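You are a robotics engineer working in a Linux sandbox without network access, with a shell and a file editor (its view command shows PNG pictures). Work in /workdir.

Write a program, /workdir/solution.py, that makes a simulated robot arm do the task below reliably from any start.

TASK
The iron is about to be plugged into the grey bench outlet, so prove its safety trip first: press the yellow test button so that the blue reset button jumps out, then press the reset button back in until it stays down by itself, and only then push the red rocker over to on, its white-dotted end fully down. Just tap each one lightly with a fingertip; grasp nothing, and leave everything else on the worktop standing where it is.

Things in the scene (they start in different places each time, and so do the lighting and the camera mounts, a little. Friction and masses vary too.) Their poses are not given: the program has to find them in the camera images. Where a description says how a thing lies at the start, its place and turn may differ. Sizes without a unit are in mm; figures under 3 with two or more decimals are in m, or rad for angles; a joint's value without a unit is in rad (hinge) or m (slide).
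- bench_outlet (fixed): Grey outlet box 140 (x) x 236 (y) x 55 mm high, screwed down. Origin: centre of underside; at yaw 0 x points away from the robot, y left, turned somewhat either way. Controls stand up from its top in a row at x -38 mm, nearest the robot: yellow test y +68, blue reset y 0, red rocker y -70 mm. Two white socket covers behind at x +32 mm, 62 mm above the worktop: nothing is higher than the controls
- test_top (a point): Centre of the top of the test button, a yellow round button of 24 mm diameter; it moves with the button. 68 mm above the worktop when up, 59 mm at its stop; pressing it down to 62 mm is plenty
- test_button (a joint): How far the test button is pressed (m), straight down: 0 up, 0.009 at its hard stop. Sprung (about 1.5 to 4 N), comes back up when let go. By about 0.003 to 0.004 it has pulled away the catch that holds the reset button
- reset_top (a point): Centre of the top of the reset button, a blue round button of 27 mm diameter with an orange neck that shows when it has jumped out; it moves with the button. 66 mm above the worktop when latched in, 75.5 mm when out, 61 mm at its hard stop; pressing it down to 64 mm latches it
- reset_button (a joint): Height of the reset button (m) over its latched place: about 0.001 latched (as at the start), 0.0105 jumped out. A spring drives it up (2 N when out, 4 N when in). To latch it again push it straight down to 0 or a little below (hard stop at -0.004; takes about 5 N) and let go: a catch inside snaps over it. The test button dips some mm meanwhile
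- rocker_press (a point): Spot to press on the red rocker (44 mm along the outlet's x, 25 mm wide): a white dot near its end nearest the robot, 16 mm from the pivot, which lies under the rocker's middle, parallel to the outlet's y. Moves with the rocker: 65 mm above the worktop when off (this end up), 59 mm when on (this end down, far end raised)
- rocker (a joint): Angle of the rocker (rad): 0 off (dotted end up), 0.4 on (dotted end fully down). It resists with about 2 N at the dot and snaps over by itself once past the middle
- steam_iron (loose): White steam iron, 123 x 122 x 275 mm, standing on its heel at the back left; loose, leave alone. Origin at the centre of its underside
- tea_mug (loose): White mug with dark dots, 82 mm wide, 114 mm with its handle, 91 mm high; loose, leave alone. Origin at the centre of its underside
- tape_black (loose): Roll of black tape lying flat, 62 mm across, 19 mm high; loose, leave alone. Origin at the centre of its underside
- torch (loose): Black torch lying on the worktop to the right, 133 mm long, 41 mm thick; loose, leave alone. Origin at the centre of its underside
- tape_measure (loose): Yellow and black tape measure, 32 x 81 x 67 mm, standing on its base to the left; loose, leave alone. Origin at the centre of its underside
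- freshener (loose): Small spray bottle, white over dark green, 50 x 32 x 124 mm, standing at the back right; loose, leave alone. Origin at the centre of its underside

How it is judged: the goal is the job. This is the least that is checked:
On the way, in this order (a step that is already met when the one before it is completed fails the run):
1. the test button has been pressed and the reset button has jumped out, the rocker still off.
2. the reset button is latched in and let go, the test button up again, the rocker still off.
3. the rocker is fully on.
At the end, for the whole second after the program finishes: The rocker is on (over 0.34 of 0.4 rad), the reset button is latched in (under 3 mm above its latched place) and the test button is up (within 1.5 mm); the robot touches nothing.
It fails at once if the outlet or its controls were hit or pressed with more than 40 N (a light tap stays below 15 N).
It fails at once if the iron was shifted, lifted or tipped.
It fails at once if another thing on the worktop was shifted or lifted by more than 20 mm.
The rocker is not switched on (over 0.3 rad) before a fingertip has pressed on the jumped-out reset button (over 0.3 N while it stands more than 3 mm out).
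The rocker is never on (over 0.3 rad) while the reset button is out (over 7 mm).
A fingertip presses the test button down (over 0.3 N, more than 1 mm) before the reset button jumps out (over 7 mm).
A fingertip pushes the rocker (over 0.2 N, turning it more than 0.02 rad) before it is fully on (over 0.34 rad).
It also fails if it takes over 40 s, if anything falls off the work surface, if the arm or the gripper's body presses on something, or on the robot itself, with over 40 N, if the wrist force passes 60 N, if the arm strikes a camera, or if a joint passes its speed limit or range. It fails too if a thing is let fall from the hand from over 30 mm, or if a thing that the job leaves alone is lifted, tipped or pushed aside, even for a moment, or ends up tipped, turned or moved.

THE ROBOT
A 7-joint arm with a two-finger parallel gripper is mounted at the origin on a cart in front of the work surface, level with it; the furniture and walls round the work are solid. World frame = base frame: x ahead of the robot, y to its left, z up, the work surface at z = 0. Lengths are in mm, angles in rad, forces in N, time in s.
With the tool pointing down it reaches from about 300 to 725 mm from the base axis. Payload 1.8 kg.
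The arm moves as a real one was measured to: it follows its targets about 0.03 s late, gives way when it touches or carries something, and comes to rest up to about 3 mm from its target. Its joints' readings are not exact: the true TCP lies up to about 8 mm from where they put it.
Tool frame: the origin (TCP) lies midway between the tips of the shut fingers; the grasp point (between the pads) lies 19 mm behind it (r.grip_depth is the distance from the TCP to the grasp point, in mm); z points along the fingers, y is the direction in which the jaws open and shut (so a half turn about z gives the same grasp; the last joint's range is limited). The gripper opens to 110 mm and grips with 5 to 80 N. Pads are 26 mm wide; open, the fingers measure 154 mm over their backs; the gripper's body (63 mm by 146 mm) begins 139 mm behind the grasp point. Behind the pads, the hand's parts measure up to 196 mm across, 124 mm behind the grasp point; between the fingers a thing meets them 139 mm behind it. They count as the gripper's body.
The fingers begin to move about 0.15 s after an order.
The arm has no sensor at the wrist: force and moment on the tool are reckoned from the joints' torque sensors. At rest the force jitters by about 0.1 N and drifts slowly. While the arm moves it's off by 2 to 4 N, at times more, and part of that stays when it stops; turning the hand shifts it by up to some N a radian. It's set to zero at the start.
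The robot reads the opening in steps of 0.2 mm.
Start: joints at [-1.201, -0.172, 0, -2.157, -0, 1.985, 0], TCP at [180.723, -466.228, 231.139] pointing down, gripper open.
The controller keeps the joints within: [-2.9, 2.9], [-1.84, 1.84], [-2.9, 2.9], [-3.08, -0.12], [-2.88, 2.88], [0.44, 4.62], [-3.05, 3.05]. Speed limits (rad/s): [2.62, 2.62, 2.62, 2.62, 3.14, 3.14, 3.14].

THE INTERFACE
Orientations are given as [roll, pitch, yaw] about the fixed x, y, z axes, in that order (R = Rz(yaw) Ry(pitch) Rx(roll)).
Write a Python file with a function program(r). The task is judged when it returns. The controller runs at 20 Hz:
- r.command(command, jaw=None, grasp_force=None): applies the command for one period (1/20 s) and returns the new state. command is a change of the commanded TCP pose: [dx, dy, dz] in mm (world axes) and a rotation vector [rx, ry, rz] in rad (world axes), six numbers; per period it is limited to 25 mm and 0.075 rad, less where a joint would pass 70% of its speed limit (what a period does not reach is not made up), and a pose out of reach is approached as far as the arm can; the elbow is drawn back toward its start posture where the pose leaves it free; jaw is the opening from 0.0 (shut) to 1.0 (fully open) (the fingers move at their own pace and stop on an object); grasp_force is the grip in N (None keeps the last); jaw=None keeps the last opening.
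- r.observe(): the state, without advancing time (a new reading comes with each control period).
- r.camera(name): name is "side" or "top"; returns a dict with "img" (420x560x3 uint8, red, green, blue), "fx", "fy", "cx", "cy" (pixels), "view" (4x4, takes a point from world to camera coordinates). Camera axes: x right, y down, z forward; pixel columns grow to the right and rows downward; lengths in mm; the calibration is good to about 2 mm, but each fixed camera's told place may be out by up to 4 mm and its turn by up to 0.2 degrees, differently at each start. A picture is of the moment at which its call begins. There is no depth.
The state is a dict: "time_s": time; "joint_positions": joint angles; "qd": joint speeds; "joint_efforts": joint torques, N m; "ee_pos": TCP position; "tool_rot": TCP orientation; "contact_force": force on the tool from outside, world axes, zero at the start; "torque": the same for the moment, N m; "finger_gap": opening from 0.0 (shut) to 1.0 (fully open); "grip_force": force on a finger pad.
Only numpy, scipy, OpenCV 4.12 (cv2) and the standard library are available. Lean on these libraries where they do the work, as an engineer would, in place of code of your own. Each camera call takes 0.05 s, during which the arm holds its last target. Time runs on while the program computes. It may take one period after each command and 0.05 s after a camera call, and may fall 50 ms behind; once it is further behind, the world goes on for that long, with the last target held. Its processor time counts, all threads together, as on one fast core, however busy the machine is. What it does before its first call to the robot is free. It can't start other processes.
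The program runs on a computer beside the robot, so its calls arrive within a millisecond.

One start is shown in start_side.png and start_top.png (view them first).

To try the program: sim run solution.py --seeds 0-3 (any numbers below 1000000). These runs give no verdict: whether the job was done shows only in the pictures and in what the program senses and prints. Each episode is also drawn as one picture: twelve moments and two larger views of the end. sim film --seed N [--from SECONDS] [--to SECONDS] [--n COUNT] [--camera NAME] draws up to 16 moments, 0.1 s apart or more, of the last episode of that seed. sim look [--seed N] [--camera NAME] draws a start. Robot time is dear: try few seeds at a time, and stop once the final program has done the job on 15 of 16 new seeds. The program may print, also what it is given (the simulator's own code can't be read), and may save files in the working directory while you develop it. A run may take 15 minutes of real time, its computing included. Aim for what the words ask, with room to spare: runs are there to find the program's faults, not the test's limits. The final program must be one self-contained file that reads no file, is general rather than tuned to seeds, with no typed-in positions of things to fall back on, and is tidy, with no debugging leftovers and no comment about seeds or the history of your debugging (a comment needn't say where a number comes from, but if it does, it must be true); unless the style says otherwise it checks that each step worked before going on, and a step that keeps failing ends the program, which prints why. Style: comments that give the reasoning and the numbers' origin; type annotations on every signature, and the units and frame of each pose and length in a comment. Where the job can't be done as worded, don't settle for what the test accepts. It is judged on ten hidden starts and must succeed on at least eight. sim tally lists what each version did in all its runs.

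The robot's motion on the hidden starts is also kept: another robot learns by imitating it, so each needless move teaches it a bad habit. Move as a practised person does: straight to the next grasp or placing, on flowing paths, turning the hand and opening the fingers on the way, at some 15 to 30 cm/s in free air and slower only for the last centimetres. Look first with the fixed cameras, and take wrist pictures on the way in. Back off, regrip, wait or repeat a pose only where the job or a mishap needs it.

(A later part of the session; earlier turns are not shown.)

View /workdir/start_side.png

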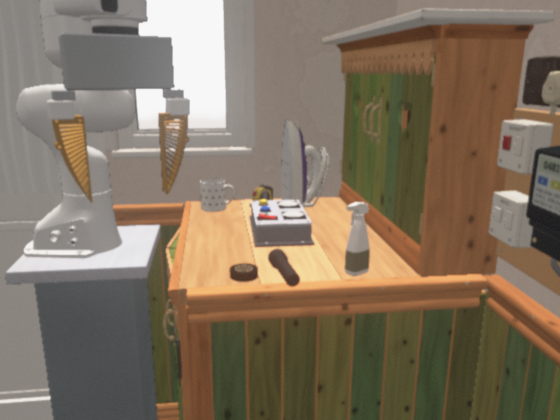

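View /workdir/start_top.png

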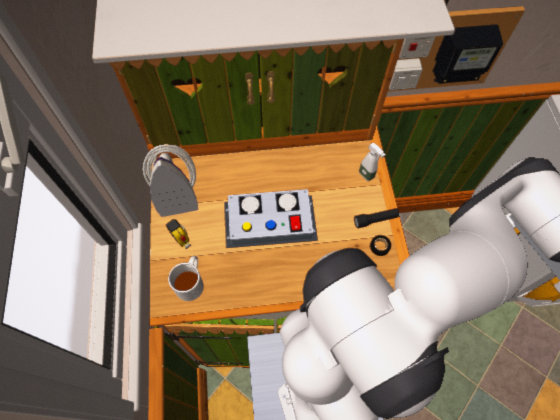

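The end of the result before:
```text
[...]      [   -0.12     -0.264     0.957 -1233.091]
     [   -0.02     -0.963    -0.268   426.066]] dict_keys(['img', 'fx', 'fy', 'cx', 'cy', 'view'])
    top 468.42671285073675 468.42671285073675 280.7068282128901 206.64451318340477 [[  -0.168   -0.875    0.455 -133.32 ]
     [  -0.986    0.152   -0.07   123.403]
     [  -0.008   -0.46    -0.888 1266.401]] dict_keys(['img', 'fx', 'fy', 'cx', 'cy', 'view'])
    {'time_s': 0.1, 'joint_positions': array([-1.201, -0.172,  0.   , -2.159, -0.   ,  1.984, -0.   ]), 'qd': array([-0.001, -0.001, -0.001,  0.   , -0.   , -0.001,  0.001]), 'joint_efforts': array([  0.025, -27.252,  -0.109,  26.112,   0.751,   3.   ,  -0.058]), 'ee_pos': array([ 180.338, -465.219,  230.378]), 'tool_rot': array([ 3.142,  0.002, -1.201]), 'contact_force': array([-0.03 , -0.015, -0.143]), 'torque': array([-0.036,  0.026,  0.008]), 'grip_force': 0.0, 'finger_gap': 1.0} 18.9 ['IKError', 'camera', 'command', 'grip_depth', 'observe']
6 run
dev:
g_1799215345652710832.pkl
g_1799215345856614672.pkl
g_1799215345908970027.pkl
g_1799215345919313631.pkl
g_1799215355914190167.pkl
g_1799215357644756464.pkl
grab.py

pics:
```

```bash
cd /workdir; cat > dev/v.py <<'E'
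import pickle,glob,cv2,numpy as np
fs=sorted(glob.glob('dev/g_*.pkl'))
T=[];S=[];F=[]
for f in fs:
    d=pickle.load(open(f,'rb'))
    T.append(cv2.resize(d['top']['img'][165:275,200:350],None,fx=4,fy=4,interpolation=cv2.INTER_CUBIC))
    S.append(cv2.resize(d['side']['img'][170:280,210:360],None,fx=4,fy=4,interpolation=cv2.INTER_CUBIC))
    F.append(d['top']['img'])
g=lambda L:np.vstack([np.hstack(L[:3]),np.hstack(L[3:6])])[...,::-1]
cv2.imwrite('dev/T.png',g(T));cv2.imwrite('dev/S.png',g(S));cv2.imwrite('dev/F.png',g(F))
E
python3 dev/v.py; nproc
```

View /workdir/dev/T.png

View /workdir/dev/S.png

View /workdir/dev/F.png

```text
4
```

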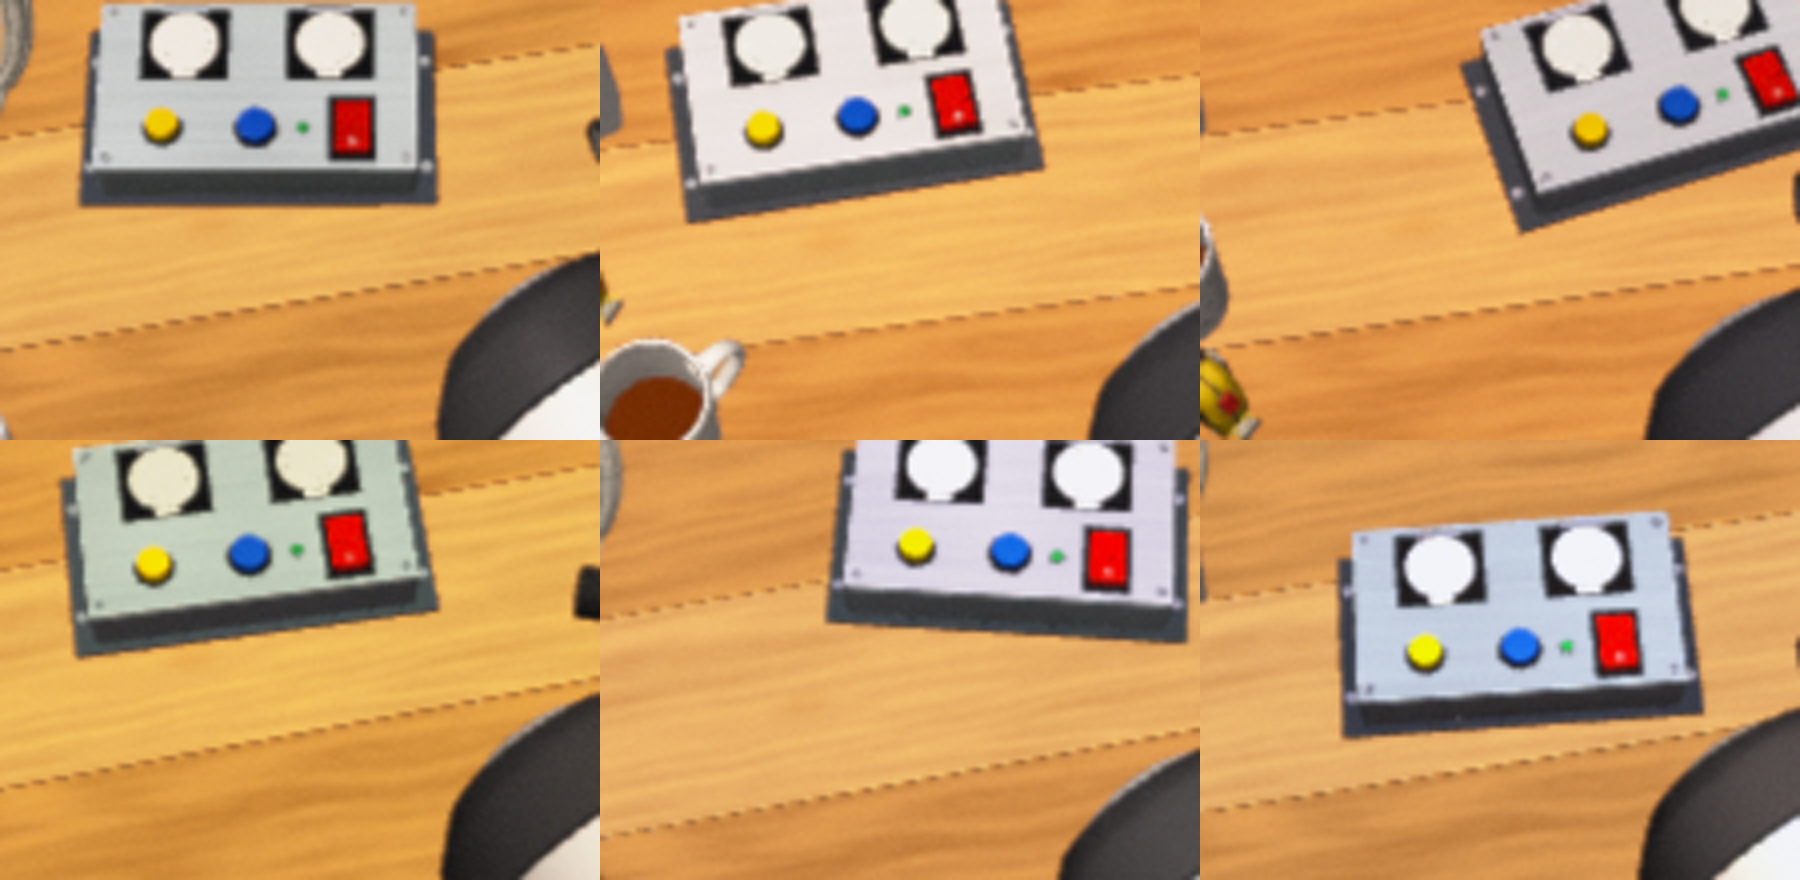

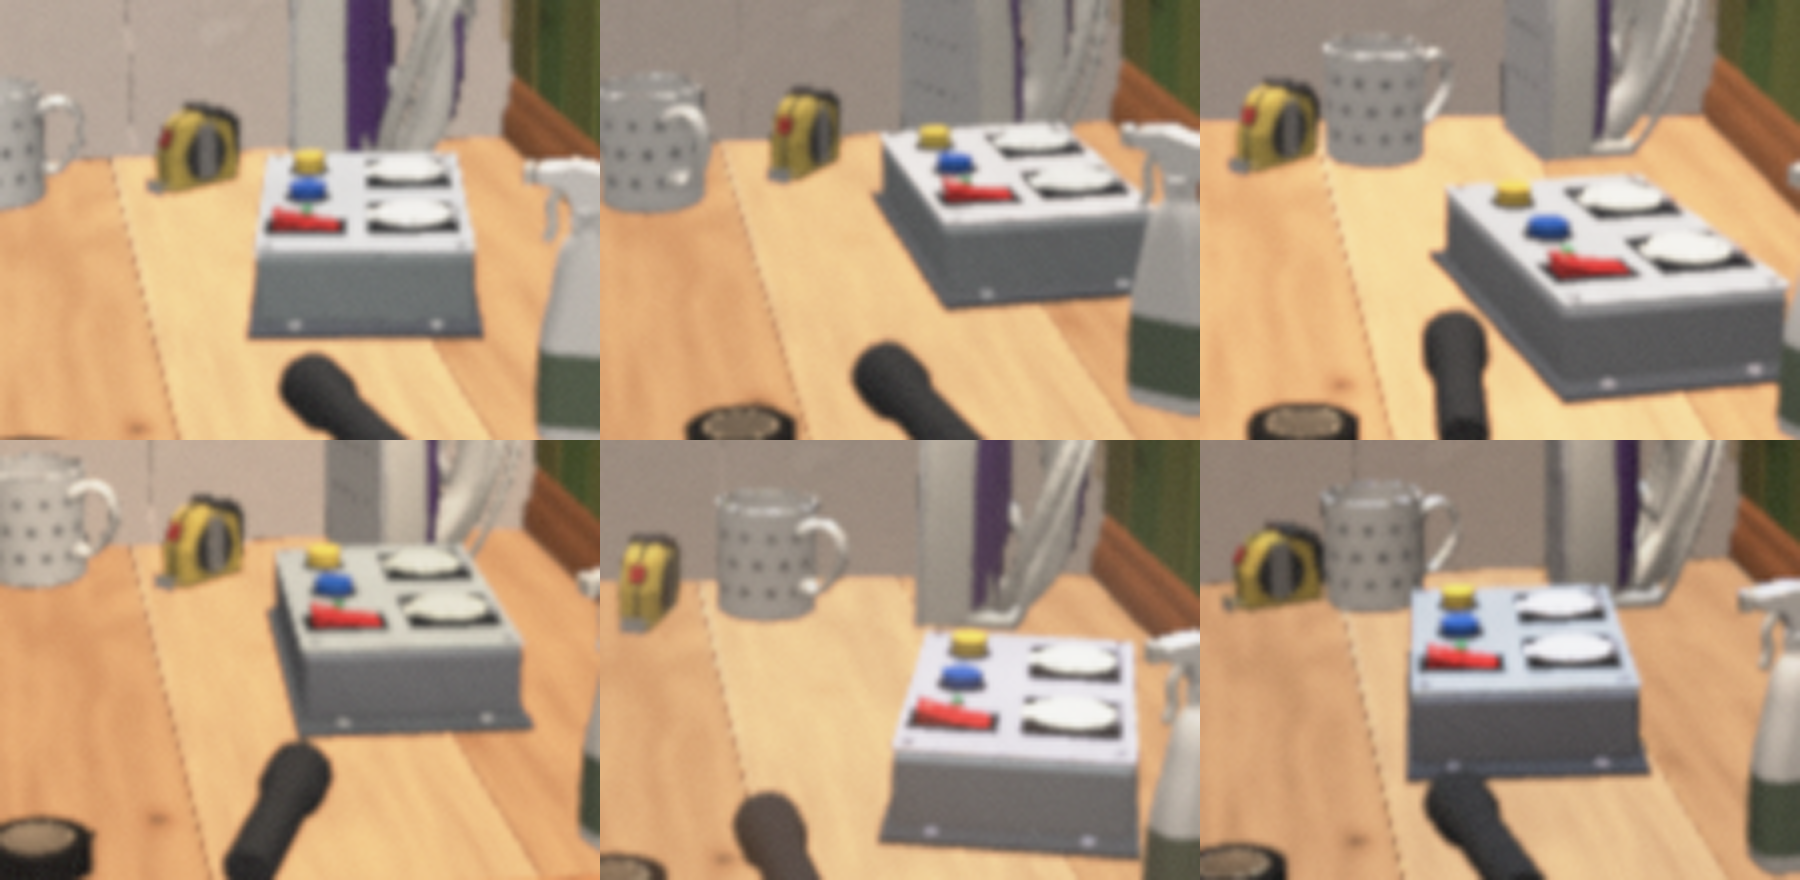

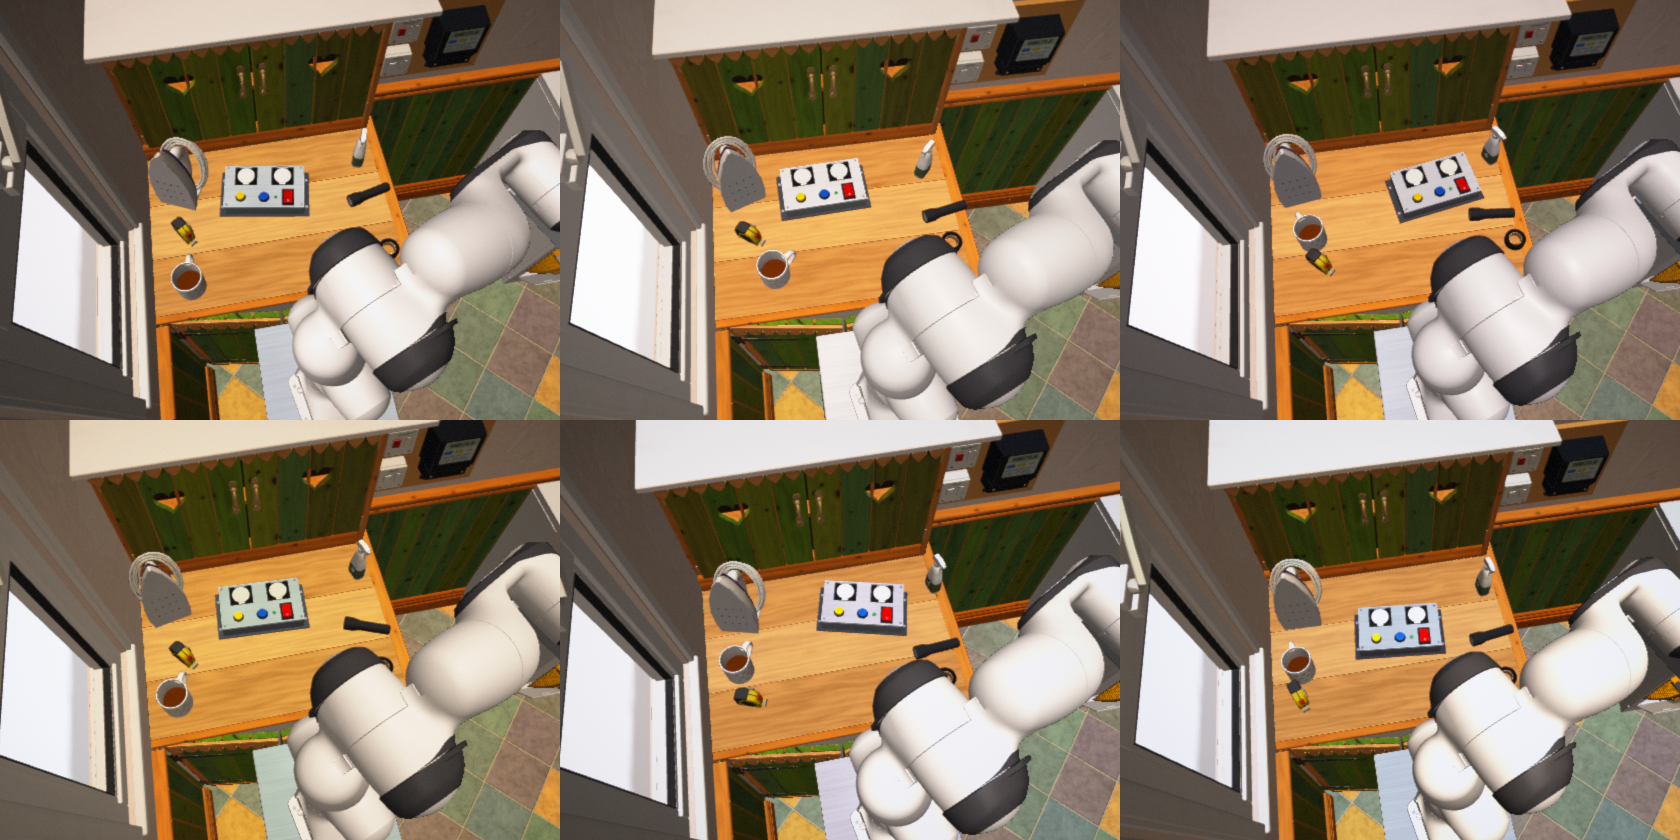

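```bash
cd /workdir; cat > dev/det.py <<'E'
import pickle,glob,cv2,numpy as np
np.set_printoptions(precision=1,suppress=True,linewidth=160)
def back(c,uv,z):
    T=np.linalg.inv(c['view']);d=T[:3,:3]@np.array([(uv[0]-c['cx'])/c['fx'],(uv[1]-c['cy'])/c['fy'],1]);return T[:3,3]+d*(z-T[2,3])/d[2]
def proj(c,p):
    q=(np.array(c['view'])@np.r_[p,1])[:3];return np.array([c['fx']*q[0]/q[2]+c['cx'],c['fy']*q[1]/q[2]+c['cy']])
def blobs(c,name):
    h,s,v=cv2.split(cv2.cvtColor(c['img'],cv2.COLOR_RGB2HSV))
    m={'y':(h>=21)&(h<=36)&(s>170)&(v>110),'b':(h>=100)&(h<=125)&(s>140)&(v>70),'r':((h<=5)|(h>=172))&(s>160)&(v>100)}[name]
    n,l,st,ce=cv2.connectedComponentsWithStats(m.astype(np.uint8))
    return [(ce[i],st[i,4]) for i in range(1,n) if 15<st[i,4]<400]
if __name__=='__main__':
  for f in sorted(glob.glob('dev/g_*.pkl')):
    d=pickle.load(open(f,'rb'));print(f)
    for k,z in (('y',64),('b',63),('r',62)):
        for uv,a in blobs(d['top'],k):
            p=back(d['top'],uv,z)
            if 250<p[0]<700 and abs(p[1])<250:
                u=proj(d['side'],p);ui=u.round().astype(int);ti=uv.round().astype(int)
                print(k,a,p,'side',u,cv2.cvtColor(d['top']['img'],cv2.COLOR_RGB2HSV)[ti[1],ti[0]],cv2.cvtColor(d['side']['img'],cv2.COLOR_RGB2HSV)[ui[1],ui[0]],[(q-u,a) for q,a in blobs(d['side'],k) if np.linalg.norm(q-u)<10])
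    print('wood',cv2.cvtColor(d['top']['img'],cv2.COLOR_RGB2HSV)[230,270])
E
python3 dev/det.py
cat > dev/hover.py <<'E'
import numpy as np, pickle, time, cv2
from scipy.spatial.transform import Rotation as Rot
def back(c,uv,z):
    T=np.linalg.inv(c['view']);d=T[:3,:3]@np.array([(uv[0]-c['cx'])/c['fx'],(uv[1]-c['cy'])/c['fy'],1]);return T[:3,3]+d*(z-T[2,3])/d[2]
def blobs(c,name):
    h,s,v=cv2.split(cv2.cvtColor(c['img'],cv2.COLOR_RGB2HSV))
    m={'y':(h>=21)&(h<=36)&(s>170)&(v>110),'b':(h>=100)&(h<=125)&(s>140)&(v>70),'r':((h<=5)|(h>=172))&(s>160)&(v>100)}[name]
    n,l,st,ce=cv2.connectedComponentsWithStats(m.astype(np.uint8))
    return [back(c,ce[i],63) for i in range(1,n) if 25<st[i,4]<400]
def program(r):
    d={n:r.camera(n) for n in ("side","top")}
    Y,B,R=min(((y,b,q) for y in blobs(d['top'],'y') for b in blobs(d['top'],'b') for q in blobs(d['top'],'r')),key=lambda t:abs(np.linalg.norm(t[0]-t[1])-68)+abs(np.linalg.norm(t[2]-t[1])-70)+abs(np.linalg.norm(t[0]-t[2])-138))
    yaw=np.arctan2(*(Y-R)[[1,0]])-np.pi/2
    print(Y,B,R,yaw)
    s=r.observe();cur=s['ee_pos'].copy();log=[];shots=[]
    def go(ctrl,T,dyaw=0):
        nonlocal cur
        from math import comb
        P=[cur.copy()]+[np.array(c,float) for c in ctrl];n=int(T*20);k=len(P)-1;u0=0
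        for i in range(1,n+1):
            t=i/n;u=t*t*(3-2*t)
            p=sum(comb(k,j)*u**j*(1-u)**(k-j)*P[j] for j in range(k+1))
            s=r.command(np.r_[p-cur,0,0,dyaw*(u-u0)],jaw=0.0);cur=p;u0=u;log.append((cur.copy(),s))
    def shot():
        s=r.observe();a=r.camera('side');s2=r.observe();b=r.camera('top');shots.append((s,a,s2,b))
    go([[400,-200,230],[Y[0],Y[1],200],[Y[0],Y[1],100]],3,yaw-np.pi/2+1.201)
    shot();go([[Y[0],Y[1],85]],.5);shot()
    # gentle press
    f0=r.observe()['contact_force'][2]
    for P,zmin in ((Y,50),(B,50),(R+np.array([-16*np.cos(yaw),-16*np.sin(yaw),0]),48)):
        if P is not Y: go([[P[0],P[1],95]],.8);shot()
        f0=r.observe()['contact_force'][2]
        while cur[2]>zmin:
            s=r.command([0,0,-1,0,0,0]);cur[2]-=1;log.append((cur.copy(),s))
            if s['contact_force'][2]-f0>9:break
        shot()
        go([[cur[0],cur[1],95]],.6);shot()
    pickle.dump((d,log,shots,(Y,B,R,yaw)),open("dev/h_%d.pkl"%Y[0],"wb"))
    np.set_printoptions(precision=1,suppress=True)
    for c,s in log[::1]: print("%.2f"%s['time_s'],c,s['ee_pos']-c,s['contact_force'],"%.2f"%s['finger_gap'])
E
sim run dev/hover.py --seeds 0
```

```text
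dev/g_1799215345652710832.pkl
y 50 [524.  142.8  64. ] side [288.6 210.5] [ 25 255 241] [ 22 151 183] []
b 63 [511.1  76.3  63. ] side [287.8 217.2] [110 232 190] [110 173 158] [(array([-1.3, -0.2]), np.int32(18))]
r 115 [499.   6.  62.] side [287.5 225.1] [  1 252 198] [  1 180 211] [(array([-2.8,  0.2]), np.int32(33))]
wood [ 18 153 236]
dev/g_1799215345856614672.pkl
y 53 [532.7 153.8  64. ] side [294.2 203.1] [ 27 255 246] [ 23 151 214] []
b 60 [533.8  85.7  63. ] side [299.  209.3] [109 232 200] [112 138 191] []
r 117 [536.1  15.9  62. ] side [304.8 216.3] [  1 255 234] [  2  59 228] [(array([-2.4,  1.9]), np.int32(32))]
wood [ 18 152 245]
dev/g_1799215345908970027.pkl
y 48 [493.3 -16.6  64. ] side [287.1 216.1] [ 25 255 239] [ 25 142 242] []
b 61 [503.9 -83.4  63. ] side [295.7 224.3] [109 226 187] [112 114 208] [(array([0.9, 2.3]), np.int32(29))]
r 114 [ 516.4 -152.9   62. ] side [306.2 233.7] [  1 255 196] [  1  92 231] [(array([-1. ,  2.7]), np.int32(47))]
wood [ 18 151 242]
dev/g_1799215345919313631.pkl
y 54 [509.2 137.6  64. ] side [287.4 196.9] [ 28 255 247] [ 21 129 226] []
b 67 [504.7  69.5  63. ] side [289.5 203.9] [108 227 203] [110 121 179] [(array([3.4, 1.9]), np.int32(23))]
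r 125 [501.7  -0.2  62. ] side [292.5 211.7] [  1 255 219] [  4 155 210] [(array([2.6, 2.5]), np.int32(40))]
wood [ 19 156 239]
dev/g_1799215355914190167.pkl
y 49 [539.6  21.3  64. ] side [299.4 218.8] [ 29 255 245] [ 24 135 228] []
b 60 [521.2 -43.7  63. ] side [296.9 226.8] [107 233 231] [113 114 214] []
r 128 [ 503.4 -111.2   62. ] side [294.7 236. ] [  1 255 243] [  1 120 234] [(array([3.8, 2.9]), np.int32(33))]
wood [ 18 142 237]
dev/g_1799215357644756464.pkl
y 49 [460.  104.1  64. ] side [274.1 208.9] [ 30 255 244] [ 23 158 165] []
b 69 [453.   36.4  63. ] side [274.4 216. ] [108 226 238] [110 176 168] [(array([ 0. , -0.3]), np.int32(27))]
r 125 [446.4 -33.6  62. ] side [274.9 224. ] [  0 255 245] [  1 182 219] [(array([-0. ,  0.7]), np.int32(42))]
wood [160  14  53]
seed 0: ran (15.0 s)
  peaks (forces smoothed over 0.04 s; joint_speed as a share of its limit): {'wrist_N': 14.22, 'joint_speed': 0.35}
  printed:
    [533.24519935 153.84056449  63.        ] [533.78336601  85.73238989  63.        ] [535.54656177  16.03866527  63.        ] 0.016698960713287248
    0.15 [ 180.9 -464.6  230.4] [-0.5 -0.6  0. ] [-0.3  0.   0.1] 1.00
    0.20 [ 182.5 -462.6  230.4] [-1.7 -2.4  0. ] [-2.  -0.5 -0.5] 1.00
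    0.25 [ 185.1 -459.4  230.4] [-3.  -4.6 -0. ] [-2.2 -2.  -0.9] 1.00
    0.30 [ 188.7 -455.   230.3] [-3.9 -6.3 -0.1] [-3.8 -4.   0.3] 0.92
    0.35 [ 193.2 -449.5  230.3] [-4.1 -7.  -0.2] [-2.6 -1.4  0.1] 0.76
    0.40 [ 198.6 -442.7  230.3] [-3.8 -7.1 -0.2] [-1.5 -2.1  0. ] 0.59
    0.45 [ 204.8 -434.9  230.2] [-3.6 -7.   0.1] [-2.3 -1.8 -1. ] 0.40
    0.50 [ 211.7 -426.   230.1] [-3.6 -7.2  0.6] [-0.8 -1.9 -0.7] 0.21
    0.55 [ 219.4 -416.   230. ] [-3.9 -7.6  0.9] [-1.6 -0.7 -0.8] 0.08
    0.60 [ 227.7 -405.   229.8] [-4.3 -8.1  1. ] [-1.3 -2.3 -0.2] 0.03
    0.65 [ 236.6 -393.   229.6] [-4.7 -8.7  1. ] [-1.5 -0.4  0.7] 0.01
    0.70 [ 246.  -380.1  229.3] [-5.  -9.2  0.9] [-1.9 -1.5 -1.1] 0.00
    0.75 [ 255.9 -366.3  228.9] [-5.  -9.6  0.9] [-1.7 -0.9 -0.5] 0.00
    0.80 [ 266.2 -351.6  228.4] [ -4.9 -10.    1. ] [-1.  -1.1 -1.1] 0.00
    0.85 [ 276.8 -336.1  227.9] [ -4.8 -10.3   1.1] [ 0.5 -1.7 -0.2] 0.00
    0.90 [ 287.7 -319.9  227.2] [ -4.7 -10.5   1.2] [-0.4 -0.6 -0.8] 0.00
    0.95 [ 298.8 -302.9  226.5] [ -4.8 -10.8   1.3] [-1.4 -1.4 -0.4] 0.00
    1.00 [ 310.1 -285.4  225.6] [ -4.9 -11.    1.4] [-1.8 -1.  -1. ] 0.00
    1.05 [ 321.5 -267.3  224.6] [ -5.  -11.2   1.4] [-0.2 -1.2 -1.7] 0.00
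    1.10 [ 332.9 -248.8  223.4] [ -5.1 -11.2   1.4] [-0.4 -0.7 -1.1] 0.00
    1.15 [ 344.4 -229.8  222.1] [ -5.2 -11.1   1.5] [-0.1 -1.8 -0.7] 0.00
    1.20 [ 355.8 -210.6  220.6] [ -5.5 -10.8   1.6] [ 0.7 -0.6 -1.2] 0.00
    1.25 [ 367.  -191.1  219. ] [ -5.8 -10.5   1.8] [-0.4 -2.2  0.7] 0.00
    1.30 [ 378.1 -171.5  217.2] [ -5.8 -10.4   2.1] [-1.2 -0.4 -0.1] 0.00
    1.35 [ 389.  -151.9  215.2] [ -5.9 -10.4   2.2] [-0.1 -1.7 -1. ] 0.00
    1.40 [ 399.7 -132.3  213.1] [ -6.4 -10.4   2.2] [-0.3  1.  -0.5] 0.00
    1.45 [ 410.1 -112.8  210.7] [ -7.  -10.2   2.1] [-0.5 -1.5 -1.3] 0.00
    1.50 [420.1 -93.6 208.2] [-7.2 -9.9  2.1] [-0.4  1.4 -0.6] 0.00
    1.55 [429.8 -74.7 205.5] [-7.  -9.6  2.2] [ 0.2  0.1 -1.1] 0.00
    1.60 [439.2 -56.2 202.5] [-6.6 -9.4  2.2] [ 0.9  0.7 -1.7] 0.00
    1.65 [448.1 -38.3 199.4] [-6.1 -8.9  2.3] [ 1.9  0.8 -2.4] 0.00
    1.70 [456.5 -20.8 196.2] [-5.6 -7.9  2.2] [-0.4 -1.3 -0.3] 0.00
    1.75 [464.6  -4.1 192.7] [-5.4 -7.3  2.3] [-0.   0.4 -2.1] 0.00
    1.80 [472.1  11.9 189.1] [-5.4 -7.   2.3] [ 0.9 -2.1 -0.7] 0.00
    1.85 [479.2  27.2 185.3] [-5.3 -6.7  2.5] [ 1.6 -1.3 -0.5] 0.00
    1.90 [485.8  41.6 181.3] [-5.1 -6.2  2.6] [ 1.1 -1.9 -0.3] 0.00
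    1.95 [491.8  55.2 177.3] [-4.9 -5.7  2.7] [ 1.6  1.  -1.2] 0.00
    2.00 [497.4  67.8 173.1] [-4.6 -5.3  2.7] [-0.4  0.1 -1.8] 0.00
    2.05 [502.6  79.5 168.8] [-4.3 -5.   2.7] [ 2.1 -1.2 -0.3] 0.00
    2.10 [507.2  90.2 164.4] [-4.  -4.7  2.7] [ 0.2 -0.8 -1. ] 0.00
    2.15 [511.4 100.  159.9] [-3.7 -4.4  2.7] [ 0.6  0.6 -0.4] 0.00
    2.20 [515.1 108.8 155.4] [-3.4 -4.   2.7] [-0.3  1.  -0.4] 0.00
    2.25 [518.3 116.6 150.9] [-3.1 -3.6  2.7] [ 0.5 -0.9  0.6] 0.00
    2.30 [521.2 123.6 146.4] [-2.8 -3.   2.6] [ 0.7  0.9 -0.4] 0.00
    2.35 [523.7 129.6 141.9] [-2.6 -2.4  2.6] [ 1.9 -1.7 -1.9] 0.00
    2.40 [525.8 134.8 137.5] [-2.4 -2.   2.6] [ 1.1  0.3 -1. ] 0.00
    2.45 [527.5 139.2 133.2] [-2.2 -1.8  2.6] [1.3 0.2 0.2] 0.00
    2.50 [529.  142.9 129. ] [-2.  -1.7  2.5] [ 1.8 -1.  -1.7] 0.00
    2.55 [530.1 145.8 124.9] [-1.8 -1.6  2.4] [ 2.1 -0.7  0.1] 0.00
    2.60 [531.1 148.2 121.1] [-1.6 -1.4  2.3] [ 1.8 -0.6 -1. ] 0.00
    2.65 [531.8 150.  117.5] [-1.5 -1.3  2.2] [ 2.2 -0.8 -0.7] 0.00
    2.70 [532.3 151.4 114.1] [-1.4 -1.1  2. ] [ 0.8 -0.9 -1.4] 0.00
    2.75 [532.7 152.4 111. ] [-1.2 -0.9  1.9] [ 0.9 -1.  -0.1] 0.00
    2.80 [532.9 153.  108.2] [-0.9 -0.8  1.9] [ 1.6 -1.  -0.3] 0.00
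    2.85 [533.1 153.4 105.8] [-0.6 -0.7  2. ] [ 1.2 -1.8 -0.1] 0.00
    2.90 [533.2 153.7 103.8] [-0.4 -0.7  1.9] [ 2.5 -0.6  0.2] 0.00
    2.95 [533.2 153.8 102.2] [-0.2 -0.7  1.7] [2.8 0.  1.1] 0.00
    3.00 [533.2 153.8 101. ] [-0.2 -0.8  1.4] [ 2.4 -0.  -0.5] 0.00
    3.05 [533.2 153.8 100.2] [-0.1 -1.   1.1] [ 3.7  0.2 -1.2] 0.00
    3.10 [533.2 153.8 100. ] [-0.  -1.3  0.7] [ 3.4  0.1 -0.8] 0.00
    3.25 [533.2 153.8  99.6] [ 0.2 -1.3  0.7] [ 3.1 -0.7 -0.2] 0.00
    3.30 [533.2 153.8  98.4] [ 0.3 -1.7  1.6] [ 2.3 -0.3 -0.5] 0.00
    3.35 [533.2 153.8  96.8] [ 0.4 -2.2  2.7] [ 1.8 -0.9  0.5] 0.00
    3.40 [533.2 153.8  94.7] [ 0.3 -2.3  3.5] [ 0.8 -0.4  1. ] 0.00
    3.45 [533.2 153.8  92.5] [ 0.1 -2.2  3.6] [ 0.4 -0.3  1.5] 0.00
    3.50 [533.2 153.8  90.3] [-0.1 -1.8  3.1] [0.5 1.  0.8] 0.00
    3.55 [533.2 153.8  88.2] [-0.3 -1.5  2.2] [ 0.5  0.6 -0.6] 0.00
    3.60 [533.2 153.8  86.6] [-0.2 -1.5  1.4] [ 1.1 -0.9 -1.5] 0.00
    3.65 [533.2 153.8  85.4] [ 0.  -1.6  0.6] [ 1.6 -0.8 -1.8] 0.00
    3.70 [533.2 153.8  85. ] [ 0.3 -1.8  0. ] [ 1.4 -0.3 -1.3] 0.00
    3.85 [533.2 153.8  84. ] [ 0.4 -1.5  0.8] [ 1.2 -0.9 -0.3] 0.00
    3.90 [533.2 153.8  83. ] [ 0.4 -1.7  1.6] [ 1.6 -1.  -0.4] 0.00
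    3.95 [533.2 153.8  82. ] [ 0.4 -2.   2.1] [ 0.8 -0.5  0.1] 0.00
    4.00 [533.2 153.8  81. ] [ 0.4 -2.2  2.3] [0.5 0.4 0.6] 0.00
    4.05 [533.2 153.8  80. ] [ 0.2 -2.1  2.2] [ 1.   1.  -0.1] 0.00
    4.10 [533.2 153.8  79. ] [ 0.1 -1.9  1.9] [ 1.3  0.2 -0.1] 0.00
    4.15 [533.2 153.8  78. ] [ 0.1 -1.8  1.6] [1.9 0.8 0.4] 0.00
    4.20 [533.2 153.8  77. ] [ 0.2 -1.8  1.5] [1.6 0.7 0.1] 0.00
    4.25 [533.2 153.8  76. ] [ 0.2 -1.8  1.5] [ 3.3 -0.4  0.5] 0.00
    4.30 [533.2 153.8  75. ] [ 0.3 -2.   1.6] [ 3.  -0.4 -1. ] 0.00
    4.35 [533.2 153.8  74. ] [ 0.3 -2.   1.8] [ 1.4 -1.1 -1.9] 0.00
    4.40 [533.2 153.8  73. ] [ 0.3 -2.   1.8] [ 0.9 -0.9 -1.5] 0.00
    4.45 [533.2 153.8  72. ] [ 0.2 -1.9  1.8] [ 1.9 -0.8 -1.1] 0.00
    4.50 [533.2 153.8  71. ] [ 0.2 -1.9  1.8] [ 2.  -1.1  0.5] 0.00
    4.55 [533.2 153.8  70. ] [ 0.2 -1.8  1.7] [ 1.8 -0.7  0.7] 0.00
    4.60 [533.2 153.8  69. ] [ 0.2 -1.9  1.7] [ 1.5 -0.7  0.6] 0.00
    4.65 [533.2 153.8  68. ] [ 0.2 -1.9  1.7] [ 0.7 -1.  -0. ] 0.00
    4.70 [533.2 153.8  67. ] [ 0.2 -1.9  1.7] [ 1.  -0.   0.8] 0.00
    4.75 [533.2 153.8  66. ] [ 0.3 -1.9  1.7] [ 1.4 -0.9  0.1] 0.00
    4.80 [533.2 153.8  65. ] [ 0.2 -1.9  1.7] [ 0.9 -0.4 -0.2] 0.00
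    4.85 [533.2 153.8  64. ] [ 0.2 -1.9  1.7] [ 1.5 -1.1 -0.1] 0.00
    4.90 [533.2 153.8  63. ] [ 0.2 -1.9  1.7] [ 1.2 -0.3 -0.3] 0.00
    4.95 [533.2 153.8  62. ] [ 0.4 -1.9  2. ] [ 0.2 -0.1  2.6] 0.00
    5.00 [533.2 153.8  61. ] [ 0.3 -1.9  2.9] [-0.3 -0.3  2.9] 0.00
    5.05 [533.2 153.8  60. ] [ 0.3 -1.9  3.7] [ 0.1 -0.4  3.7] 0.00
    5.10 [533.2 153.8  59. ] [ 0.3 -1.9  4.2] [-0.3 -0.6  4. ] 0.00
    5.15 [533.2 153.8  58. ] [ 0.3 -1.9  4.4] [-0.7 -1.2  4.5] 0.00
    5.20 [533.2 153.8  57. ] [ 0.2 -1.9  4.2] [-0.2 -1.4  3.5] 0.00
    5.25 [533.2 153.8  56. ] [ 0.3 -1.9  3.5] [ 0.4 -1.9  2.8] 0.00
    5.30 [533.2 153.8  55. ] [ 0.3 -1.9  2.8] [ 1.9 -0.   2.1] 0.00
    5.35 [533.2 153.8  54. ] [ 0.3 -1.9  2.4] [0.7 0.2 2.6] 0.00
    5.40 [533.2 153.8  53. ] [ 0.3 -1.9  2.5] [ 0.9 -0.2  2.8] 0.00
    5.45 [533.2 153.8  52. ] [ 0.3 -1.9  3. ] [ 0.2 -1.3  6. ] 0.00
    5.50 [533.2 153.8  51. ] [ 0.3 -1.9  3.9] [-0.2 -1.4  6.7] 0.00
    5.55 [533.2 153.8  50. ] [ 0.3 -1.9  4.8] [-0.2 -1.4  7.9] 0.00
    5.70 [533.2 153.8  50.9] [ 0.3 -2.   3.8] [-0.7 -1.5  8.2] 0.00
    5.75 [533.2 153.8  53.3] [ 0.5 -1.9  1.7] [-0.4 -1.4  5.9] 0.00
    5.80 [533.2 153.8  57. ] [ 0.7 -1.8 -1.2] [-0.4 -0.6  1. ] 0.00
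    5.85 [533.2 153.8  61.7] [ 0.9 -1.8 -4.2] [ 0.9  0.2 -1.3] 0.00
    5.90 [533.2 153.8  66.9] [ 1.2 -1.7 -5.8] [ 0.3 -2.3 -1.9] 0.00
    5.95 [533.2 153.8  72.5] [ 1.8 -1.5 -5.7] [ 2.5 -0.7 -3.3] 0.00
    6.00 [533.2 153.8  78.1] [ 2.3 -1.4 -4.4] [ 2.6  1.1 -3. ] 0.00
    6.05 [533.2 153.8  83.3] [ 2.3 -1.3 -2.6] [ 1.2 -0.1 -1.2] 0.00
    6.10 [533.2 153.8  88. ] [ 1.9 -1.4 -0.9] [ 1.6  1.1 -1.6] 0.00
    6.15 [533.2 153.8  91.7] [ 1.5 -1.4  0.2] [2.6 0.4 0.1] 0.00
    6.20 [533.2 153.8  94.1] [ 1.3 -1.5  1. ] [ 3.1 -1.  -0.3] 0.00
    6.25 [533.2 153.8  95. ] [ 1.1 -1.5  1.7] [ 2.  -1.1 -1.2] 0.00
    6.40 [533.3 153.1  95. ] [ 0.6 -1.1  0.7] [ 2.5 -0.4 -1.2] 0.00
    6.45 [533.3 150.9  95. ] [0.7 0.3 0.4] [ 1.8  0.8 -0.7] 0.00
    6.50 [533.3 147.6  95. ] [1.  1.8 0.3] [ 0.9  0.8 -0.1] 0.00
    6.55 [533.3 143.2  95. ] [1.3 2.7 0.1] [ 0.9  1.5 -0.8] 0.00
    6.60 [533.4 138.   95. ] [ 1.4  2.7 -0.1] [ 2.   0.3 -0.3] 0.00
    6.65 [533.4 132.3  95. ] [ 1.3  2.4 -0.1] [ 2.5  1.1 -1.1] 0.00
    6.70 [533.5 126.1  95. ] [1.2 2.  0.1] [ 3.   1.8 -1.4] 0.00
    6.75 [533.5 119.8  95. ] [1.1 1.6 0.4] [ 0.9  1.  -0.4] 0.00
    6.80 [533.6 113.4  95. ] [1.1 1.3 0.6] [ 0.1  1.2 -1.3] 0.00
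    6.85 [533.6 107.3  95. ] [1.  1.1 0.6] [ 2.1  1.3 -1.2] 0.00
    6.90 [533.7 101.5  95. ] [0.9 0.8 0.5] [ 1.5 -0.1  2.5] 0.00
    6.95 [533.7  96.4  95. ] [0.9 0.3 0.4] [ 0.5 -0.7 -0. ] 0.00
    7.00 [533.7  92.   95. ] [ 1.  -0.3  0.3] [ 0.9  0.  -2.1] 0.00
    7.05 [533.8  88.7  95. ] [ 1.  -1.   0.2] [ 1.1 -0.7 -0.5] 0.00
    7.10 [533.8  86.5  95. ] [ 1.  -1.9  0.2] [ 0.8  0.8 -0.2] 0.00
    7.15 [533.8  85.7  95. ] [ 1.  -2.7  0.3] [ 1.1 -0.1  0.4] 0.00
    7.30 [533.8  85.7  94. ] [ 0.8 -2.1  1.3] [ 2.7 -0.4 -0.7] 0.00
    7.35 [533.8  85.7  93. ] [ 0.5 -1.7  1.9] [ 2.5 -0.5 -0.5] 0.00
    7.40 [533.8  85.7  92. ] [ 0.2 -1.7  2.2] [ 2.4 -0.9 -0.2] 0.00
    7.45 [533.8  85.7  91. ] [-0.1 -1.7  2.2] [ 2.8 -1.9 -1.4] 0.00
    7.50 [533.8  85.7  90. ] [-0.3 -1.9  2. ] [ 3.2 -0.2  0.3] 0.00
    7.55 [533.8  85.7  89. ] [-0.2 -1.9  1.7] [ 2.9  0.7 -0.1] 0.00
    7.60 [533.8  85.7  88. ] [-0.  -1.9  1.6] [ 3.4  0.3 -0.6] 0.00
    7.65 [533.8  85.7  87. ] [ 0.1 -1.9  1.5] [ 3.2  0.2 -0.3] 0.00
    7.70 [533.8  85.7  86. ] [ 0.1 -1.8  1.6] [ 2.9  0.7 -0.5] 0.00
    7.75 [533.8  85.7  85. ] [ 0.1 -1.8  1.7] [ 3.   0.6 -0.7] 0.00
    7.80 [533.8  85.7  84. ] [ 0.  -1.8  1.8] [ 2.7  0.9 -0.4] 0.00
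    7.85 [533.8  85.7  83. ] [ 0.  -1.8  1.8] [3.  0.  0.5] 0.00
    7.90 [533.8  85.7  82. ] [-0.  -1.8  1.8] [2.8 0.3 0.6] 0.00
    7.95 [533.8  85.7  81. ] [-0.  -1.9  1.8] [ 1.9 -0.2  0. ] 0.00
    8.00 [533.8  85.7  80. ] [ 0.  -1.8  1.7] [ 1.7 -0.4  0.7] 0.00
    8.05 [533.8  85.7  79. ] [ 0.  -1.8  1.7] [2.8 0.5 0.5] 0.00
    8.10 [533.8  85.7  78. ] [ 0.  -1.8  1.7] [2.9 0.8 0.4] 0.00
    8.15 [533.8  85.7  77. ] [ 0.  -1.8  1.7] [2.2 0.1 0.6] 0.00
    8.20 [533.8  85.7  76. ] [ 0.  -1.8  1.7] [ 1.9 -0.5  0.8] 0.00
    8.25 [533.8  85.7  75. ] [ 0.  -1.8  1.8] [ 0.8 -1.3  1.3] 0.00
    8.30 [533.8  85.7  74. ] [ 0.  -1.8  1.8] [ 1.  -0.7  1.4] 0.00
    8.35 [533.8  85.7  73. ] [ 0.  -1.8  1.8] [ 1.1 -1.6  1.5] 0.00
    8.40 [533.8  85.7  72. ] [ 0.  -1.8  1.8] [ 0.4 -0.5  1.1] 0.00
    8.45 [533.8  85.7  71. ] [ 0.  -1.8  1.7] [ 1.2 -0.2  1.3] 0.00
    8.50 [533.8  85.7  70. ] [ 0.1 -1.8  1.8] [ 1.9 -0.2  2.7] 0.00
    8.55 [533.8  85.7  69. ] [ 0.1 -1.8  2.2] [1.1 0.1 2.8] 0.00
    8.60 [533.8  85.7  68. ] [ 0.1 -1.8  2.9] [ 1.4 -0.7  2.8] 0.00
    8.65 [533.8  85.7  67. ] [ 0.1 -1.8  3.4] [ 0.9 -0.7  3.5] 0.00
    8.70 [533.8  85.7  66. ] [ 0.1 -1.8  3.6] [ 0.6 -0.4  3.9] 0.00
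    8.75 [533.8  85.7  65. ] [ 0.1 -1.8  3.6] [1.3 0.1 3.9] 0.00
    8.80 [533.8  85.7  64. ] [ 0.2 -1.8  3.8] [ 0.6 -0.5  5.9] 0.00
    8.85 [533.8  85.7  63. ] [ 0.1 -1.8  4.3] [ 0.3 -0.1  6.5] 0.00
    8.90 [533.8  85.7  62. ] [ 0.1 -1.8  5. ] [ 0.  -0.4  6.5] 0.00
    8.95 [533.8  85.7  61. ] [ 0.1 -1.8  5.4] [-1.  -1.1  7.5] 0.00
    9.00 [533.8  85.7  60. ] [ 0.1 -1.8  5.6] [-0.8 -1.5  8.3] 0.00
    9.15 [533.8  85.7  60.7] [ 0.2 -1.8  2.5] [-0.4 -0.8  4.8] 0.00
    9.20 [533.8  85.7  62.6] [ 0.2 -1.8  0.7] [-0.3 -1.3  4.1] 0.00
    9.25 [533.8  85.7  65.5] [ 0.5 -1.8 -1.5] [-0.6 -1.2  2.4] 0.00
    9.30 [533.8  85.7  69.1] [ 0.5 -1.8 -3.4] [ 0.2 -1.   1.4] 0.00
    9.35 [533.8  85.7  73.2] [ 0.6 -1.8 -4.1] [ 2.1 -0.3 -1.2] 0.00
    9.40 [533.8  85.7  77.5] [ 0.8 -1.7 -3.6] [ 0.3 -1.2 -2.6] 0.00
    9.45 [533.8  85.7  81.8] [ 1.6 -1.6 -2.5] [ 1.5 -0.6 -1.2] 0.00
    9.50 [533.8  85.7  85.9] [ 1.9 -1.5 -1.6] [ 2.8  0.2 -2.4] 0.00
    9.55 [533.8  85.7  89.5] [ 1.7 -1.6 -0.9] [ 0.9 -0.5 -1. ] 0.00
    9.60 [533.8  85.7  92.4] [ 1.4 -1.6 -0.4] [ 1.2 -1.4 -0.5] 0.00
    9.65 [533.8  85.7  94.3] [ 1.2 -1.7  0.1] [ 1.  -2.2 -0.4] 0.00
    9.70 [533.8  85.7  95. ] [ 1.1 -1.7  0.9] [ 1.7 -2.4 -1. ] 0.00
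    9.85 [533.6  84.9  95. ] [ 1.1 -1.   0.8] [ 2.5 -1.5 -0.5] 0.00
    9.90 [533.2  82.7  95. ] [1.4 0.5 0.6] [ 1.6 -0.9  0.5] 0.00
    9.95 [532.5  79.3  95. ] [1.9 2.  0.3] [ 2.  -0.3  0.2] 0.00
    10.00 [531.6  74.8  95. ] [ 2.2  3.  -0.1] [ 1.1  0.6 -1.5] 0.00
    10.05 [530.5  69.5  95. ] [ 2.2  3.2 -0.4] [ 1.9  3.5 -0.4] 0.00
    10.10 [529.3  63.6  95. ] [ 2.   2.7 -0.3] [3.  1.9 1.6] 0.00
    10.15 [528.   57.3  95. ] [1.8 2.  0.1] [3.1 0.9 0.1] 0.00
    10.20 [526.7  50.8  95. ] [1.8 1.4 0.5] [ 0.6 -0.3 -2.2] 0.00
    10.25 [525.3  44.2  95. ] [1.7 1.1 0.8] [ 1.8  0.2 -0.4] 0.00
    10.30 [524.1  37.9  95. ] [1.5 0.9 0.8] [2.7 0.5 0.3] 0.00
    10.35 [522.9  32.   95. ] [1.3 0.8 0.7] [ 0.9 -0.6 -0.3] 0.00
    10.40 [521.8  26.7  95. ] [1.2 0.4 0.5] [ 2.4  1.5 -0.7] 0.00
    10.45 [520.9  22.2  95. ] [ 1.1 -0.1  0.3] [ 1.7  1.6 -1.5] 0.00
    10.50 [520.2  18.8  95. ] [ 1.  -1.   0.3] [ 1.1  0.2 -0.5] 0.00
    10.55 [519.7  16.6  95. ] [ 0.8 -1.9  0.3] [ 1.  -0.3 -0.1] 0.00
    10.60 [519.5  15.8  95. ] [ 0.5 -2.9  0.4] [ 2.  -0.8  0. ] 0.00
    10.75 [519.5  15.8  94. ] [ 0.4 -2.1  1.5] [1.6 0.3 0.5] 0.00
    10.80 [519.5  15.8  93. ] [ 0.3 -1.8  2.1] [1.8 0.2 0.8] 0.00
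    10.85 [519.5  15.8  92. ] [-0.1 -1.8  2.4] [1.4 0.3 1.5] 0.00
    10.90 [519.5  15.8  91. ] [-0.3 -1.8  2.3] [1.8 0.3 0.5] 0.00
    10.95 [519.5  15.8  90. ] [-0.4 -1.9  2. ] [ 2.   0.2 -0.9] 0.00
    11.00 [519.5  15.8  89. ] [-0.3 -1.9  1.7] [ 2.3  0.1 -1.5] 0.00
    11.05 [519.5  15.8  88. ] [-0.2 -1.9  1.5] [ 2.1 -0.6 -0.7] 0.00
    11.10 [519.5  15.8  87. ] [-0.1 -1.9  1.5] [ 1.  -1.3 -1. ] 0.00
    11.15 [519.5  15.8  86. ] [-0.  -1.9  1.6] [ 0.7 -1.  -0.9] 0.00
    11.20 [519.5  15.8  85. ] [-0.1 -1.9  1.8] [ 0.7 -0.6 -1.3] 0.00
    11.25 [519.5  15.8  84. ] [-0.1 -1.8  1.9] [ 0.3 -1.1 -0.7] 0.00
    11.30 [519.5  15.8  83. ] [-0.2 -1.8  1.9] [-0.2 -0.8 -0.6] 0.00
    11.35 [519.5  15.8  82. ] [-0.2 -1.7  1.9] [-0.3  0.1 -0.9] 0.00
    11.40 [519.5  15.8  81. ] [-0.2 -1.6  1.8] [ 0.7 -0.3 -0.1] 0.00
    11.45 [519.5  15.8  80. ] [-0.2 -1.6  1.8] [ 1.4 -0.5 -0.7] 0.00
    11.50 [519.5  15.8  79. ] [-0.1 -1.6  1.7] [ 1.1 -0.2 -0.7] 0.00
    11.55 [519.5  15.8  78. ] [-0.1 -1.6  1.7] [ 1.7  0.4 -0.2] 0.00
    11.60 [519.5  15.8  77. ] [-0.1 -1.7  1.8] [1.3 0.1 0.7] 0.00
    11.65 [519.5  15.8  76. ] [-0.1 -1.7  1.8] [ 1.5 -0.1  0.9] 0.00
    11.70 [519.5  15.8  75. ] [-0.1 -1.7  1.8] [ 2.1 -0.3  0.3] 0.00
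    11.75 [519.5  15.8  74. ] [-0.1 -1.7  1.8] [ 2.2 -1.1  0.3] 0.00
    11.80 [519.5  15.8  73. ] [-0.1 -1.7  1.8] [ 3.1 -0.1 -0. ] 0.00
    11.85 [519.5  15.8  72. ] [-0.1 -1.7  1.8] [ 2.4 -0.9 -0.5] 0.00
    11.90 [519.5  15.8  71. ] [-0.1 -1.7  1.8] [ 3.7 -0.7 -0.4] 0.00
    11.95 [519.5  15.8  70. ] [-0.1 -1.7  1.8] [ 3.9 -0.3 -0.2] 0.00
    12.00 [519.5  15.8  69. ] [-0.1 -1.7  1.8] [ 2.7 -1.  -0.8] 0.00
    12.05 [519.5  15.8  68. ] [-0.1 -1.7  1.8] [ 1.8 -1.  -0.9] 0.00
    12.10 [519.5  15.8  67. ] [-0.1 -1.7  1.8] [ 2.  -0.8  0.1] 0.00
    12.15 [519.5  15.8  66. ] [-0.1 -1.7  1.8] [ 2.9 -0.7 -0.1] 0.00
    12.20 [519.5  15.8  65. ] [-0.1 -1.7  1.8] [ 1.8 -0.  -0.3] 0.00
    12.25 [519.5  15.8  64. ] [-0.1 -1.7  1.8] [1.1 0.6 0.4] 0.00
    12.30 [519.5  15.8  63. ] [-0.1 -1.7  1.8] [ 0.5  0.7 -0. ] 0.00
    12.35 [519.5  15.8  62. ] [-0.1 -1.7  1.8] [0.6 1.  1.4] 0.00
    12.40 [519.5  15.8  61. ] [-0.1 -1.7  1.8] [0.1 0.  0.5] 0.00
    12.45 [519.5  15.8  60. ] [-0.1 -1.7  1.8] [ 1.2  0.1 -0. ] 0.00
    12.50 [519.5  15.8  59. ] [-0.  -1.7  1.9] [ 2.5 -0.1  4. ] 0.00
    12.55 [519.5  15.8  58. ] [ 0.1 -1.7  2.8] [ 1.6 -0.   4.6] 0.00
    12.60 [519.5  15.8  57. ] [ 0.1 -1.7  3.7] [2.2 0.1 4.8] 0.00
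    12.65 [519.5  15.8  56. ] [ 0.1 -1.7  4.5] [1.5 0.1 6.2] 0.00
    12.70 [519.5  15.8  55. ] [ 0.1 -1.7  5.1] [0.7 0.1 8.2] 0.00
    12.75 [519.5  15.8  54. ] [-0.1 -1.7  5.6] [0.6 0.5 7.5] 0.00
    12.80 [519.5  15.8  53. ] [-0.3 -1.7  5.5] [2.5 0.9 4.4] 0.00
    12.85 [519.5  15.8  52. ] [-0.4 -1.7  4.5] [ 2.  -0.4  2.8] 0.00
    12.90 [519.5  15.8  51. ] [ 0.1 -1.7  3.5] [-4.2 -1.3 18.7] 0.00
    13.05 [519.5  15.8  51.9] [-0.  -1.7  3.4] [ 0.5 -1.6  7.7] 0.00
    13.10 [519.5  15.8  54.3] [ 0.1 -1.7  1.3] [ 0.1 -1.   4.9] 0.00
    13.15 [519.5  15.8  57.9] [ 0.1 -1.6 -1.7] [ 2.1 -1.  -0.5] 0.00
    13.20 [519.5  15.8  62.4] [ 0.8 -1.6 -4.6] [ 1.6 -1.3 -1.9] 0.00
    13.25 [519.5  15.8  67.6] [ 1.7 -1.6 -6.2] [ 0.4 -1.  -4.5] 0.00
    13.30 [519.5  15.8  73. ] [ 2.  -1.5 -6.1] [ 1.4 -1.3 -2.9] 0.00
    13.35 [519.5  15.8  78.4] [ 2.1 -1.5 -4.6] [ 2.  -0.2 -1.3] 0.00
    13.40 [519.5  15.8  83.6] [ 1.9 -1.4 -2.5] [-0.6  0.4 -1. ] 0.00
    13.45 [519.5  15.8  88.1] [ 1.6 -1.4 -0.6] [0.7 0.5 0.1] 0.00
    13.50 [519.5  15.8  91.7] [ 1.3 -1.4  0.6] [1.5 0.5 0.5] 0.00
    13.55 [519.5  15.8  94.1] [ 0.9 -1.3  1.2] [ 1.7  0.3 -1.1] 0.00
    13.60 [519.5  15.8  95. ] [ 0.8 -1.3  1.6] [ 2.4 -1.4 -0.3] 0.00
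seed 0 drawn, picture: /workdir/pics/film_7_0.png
1 run
```

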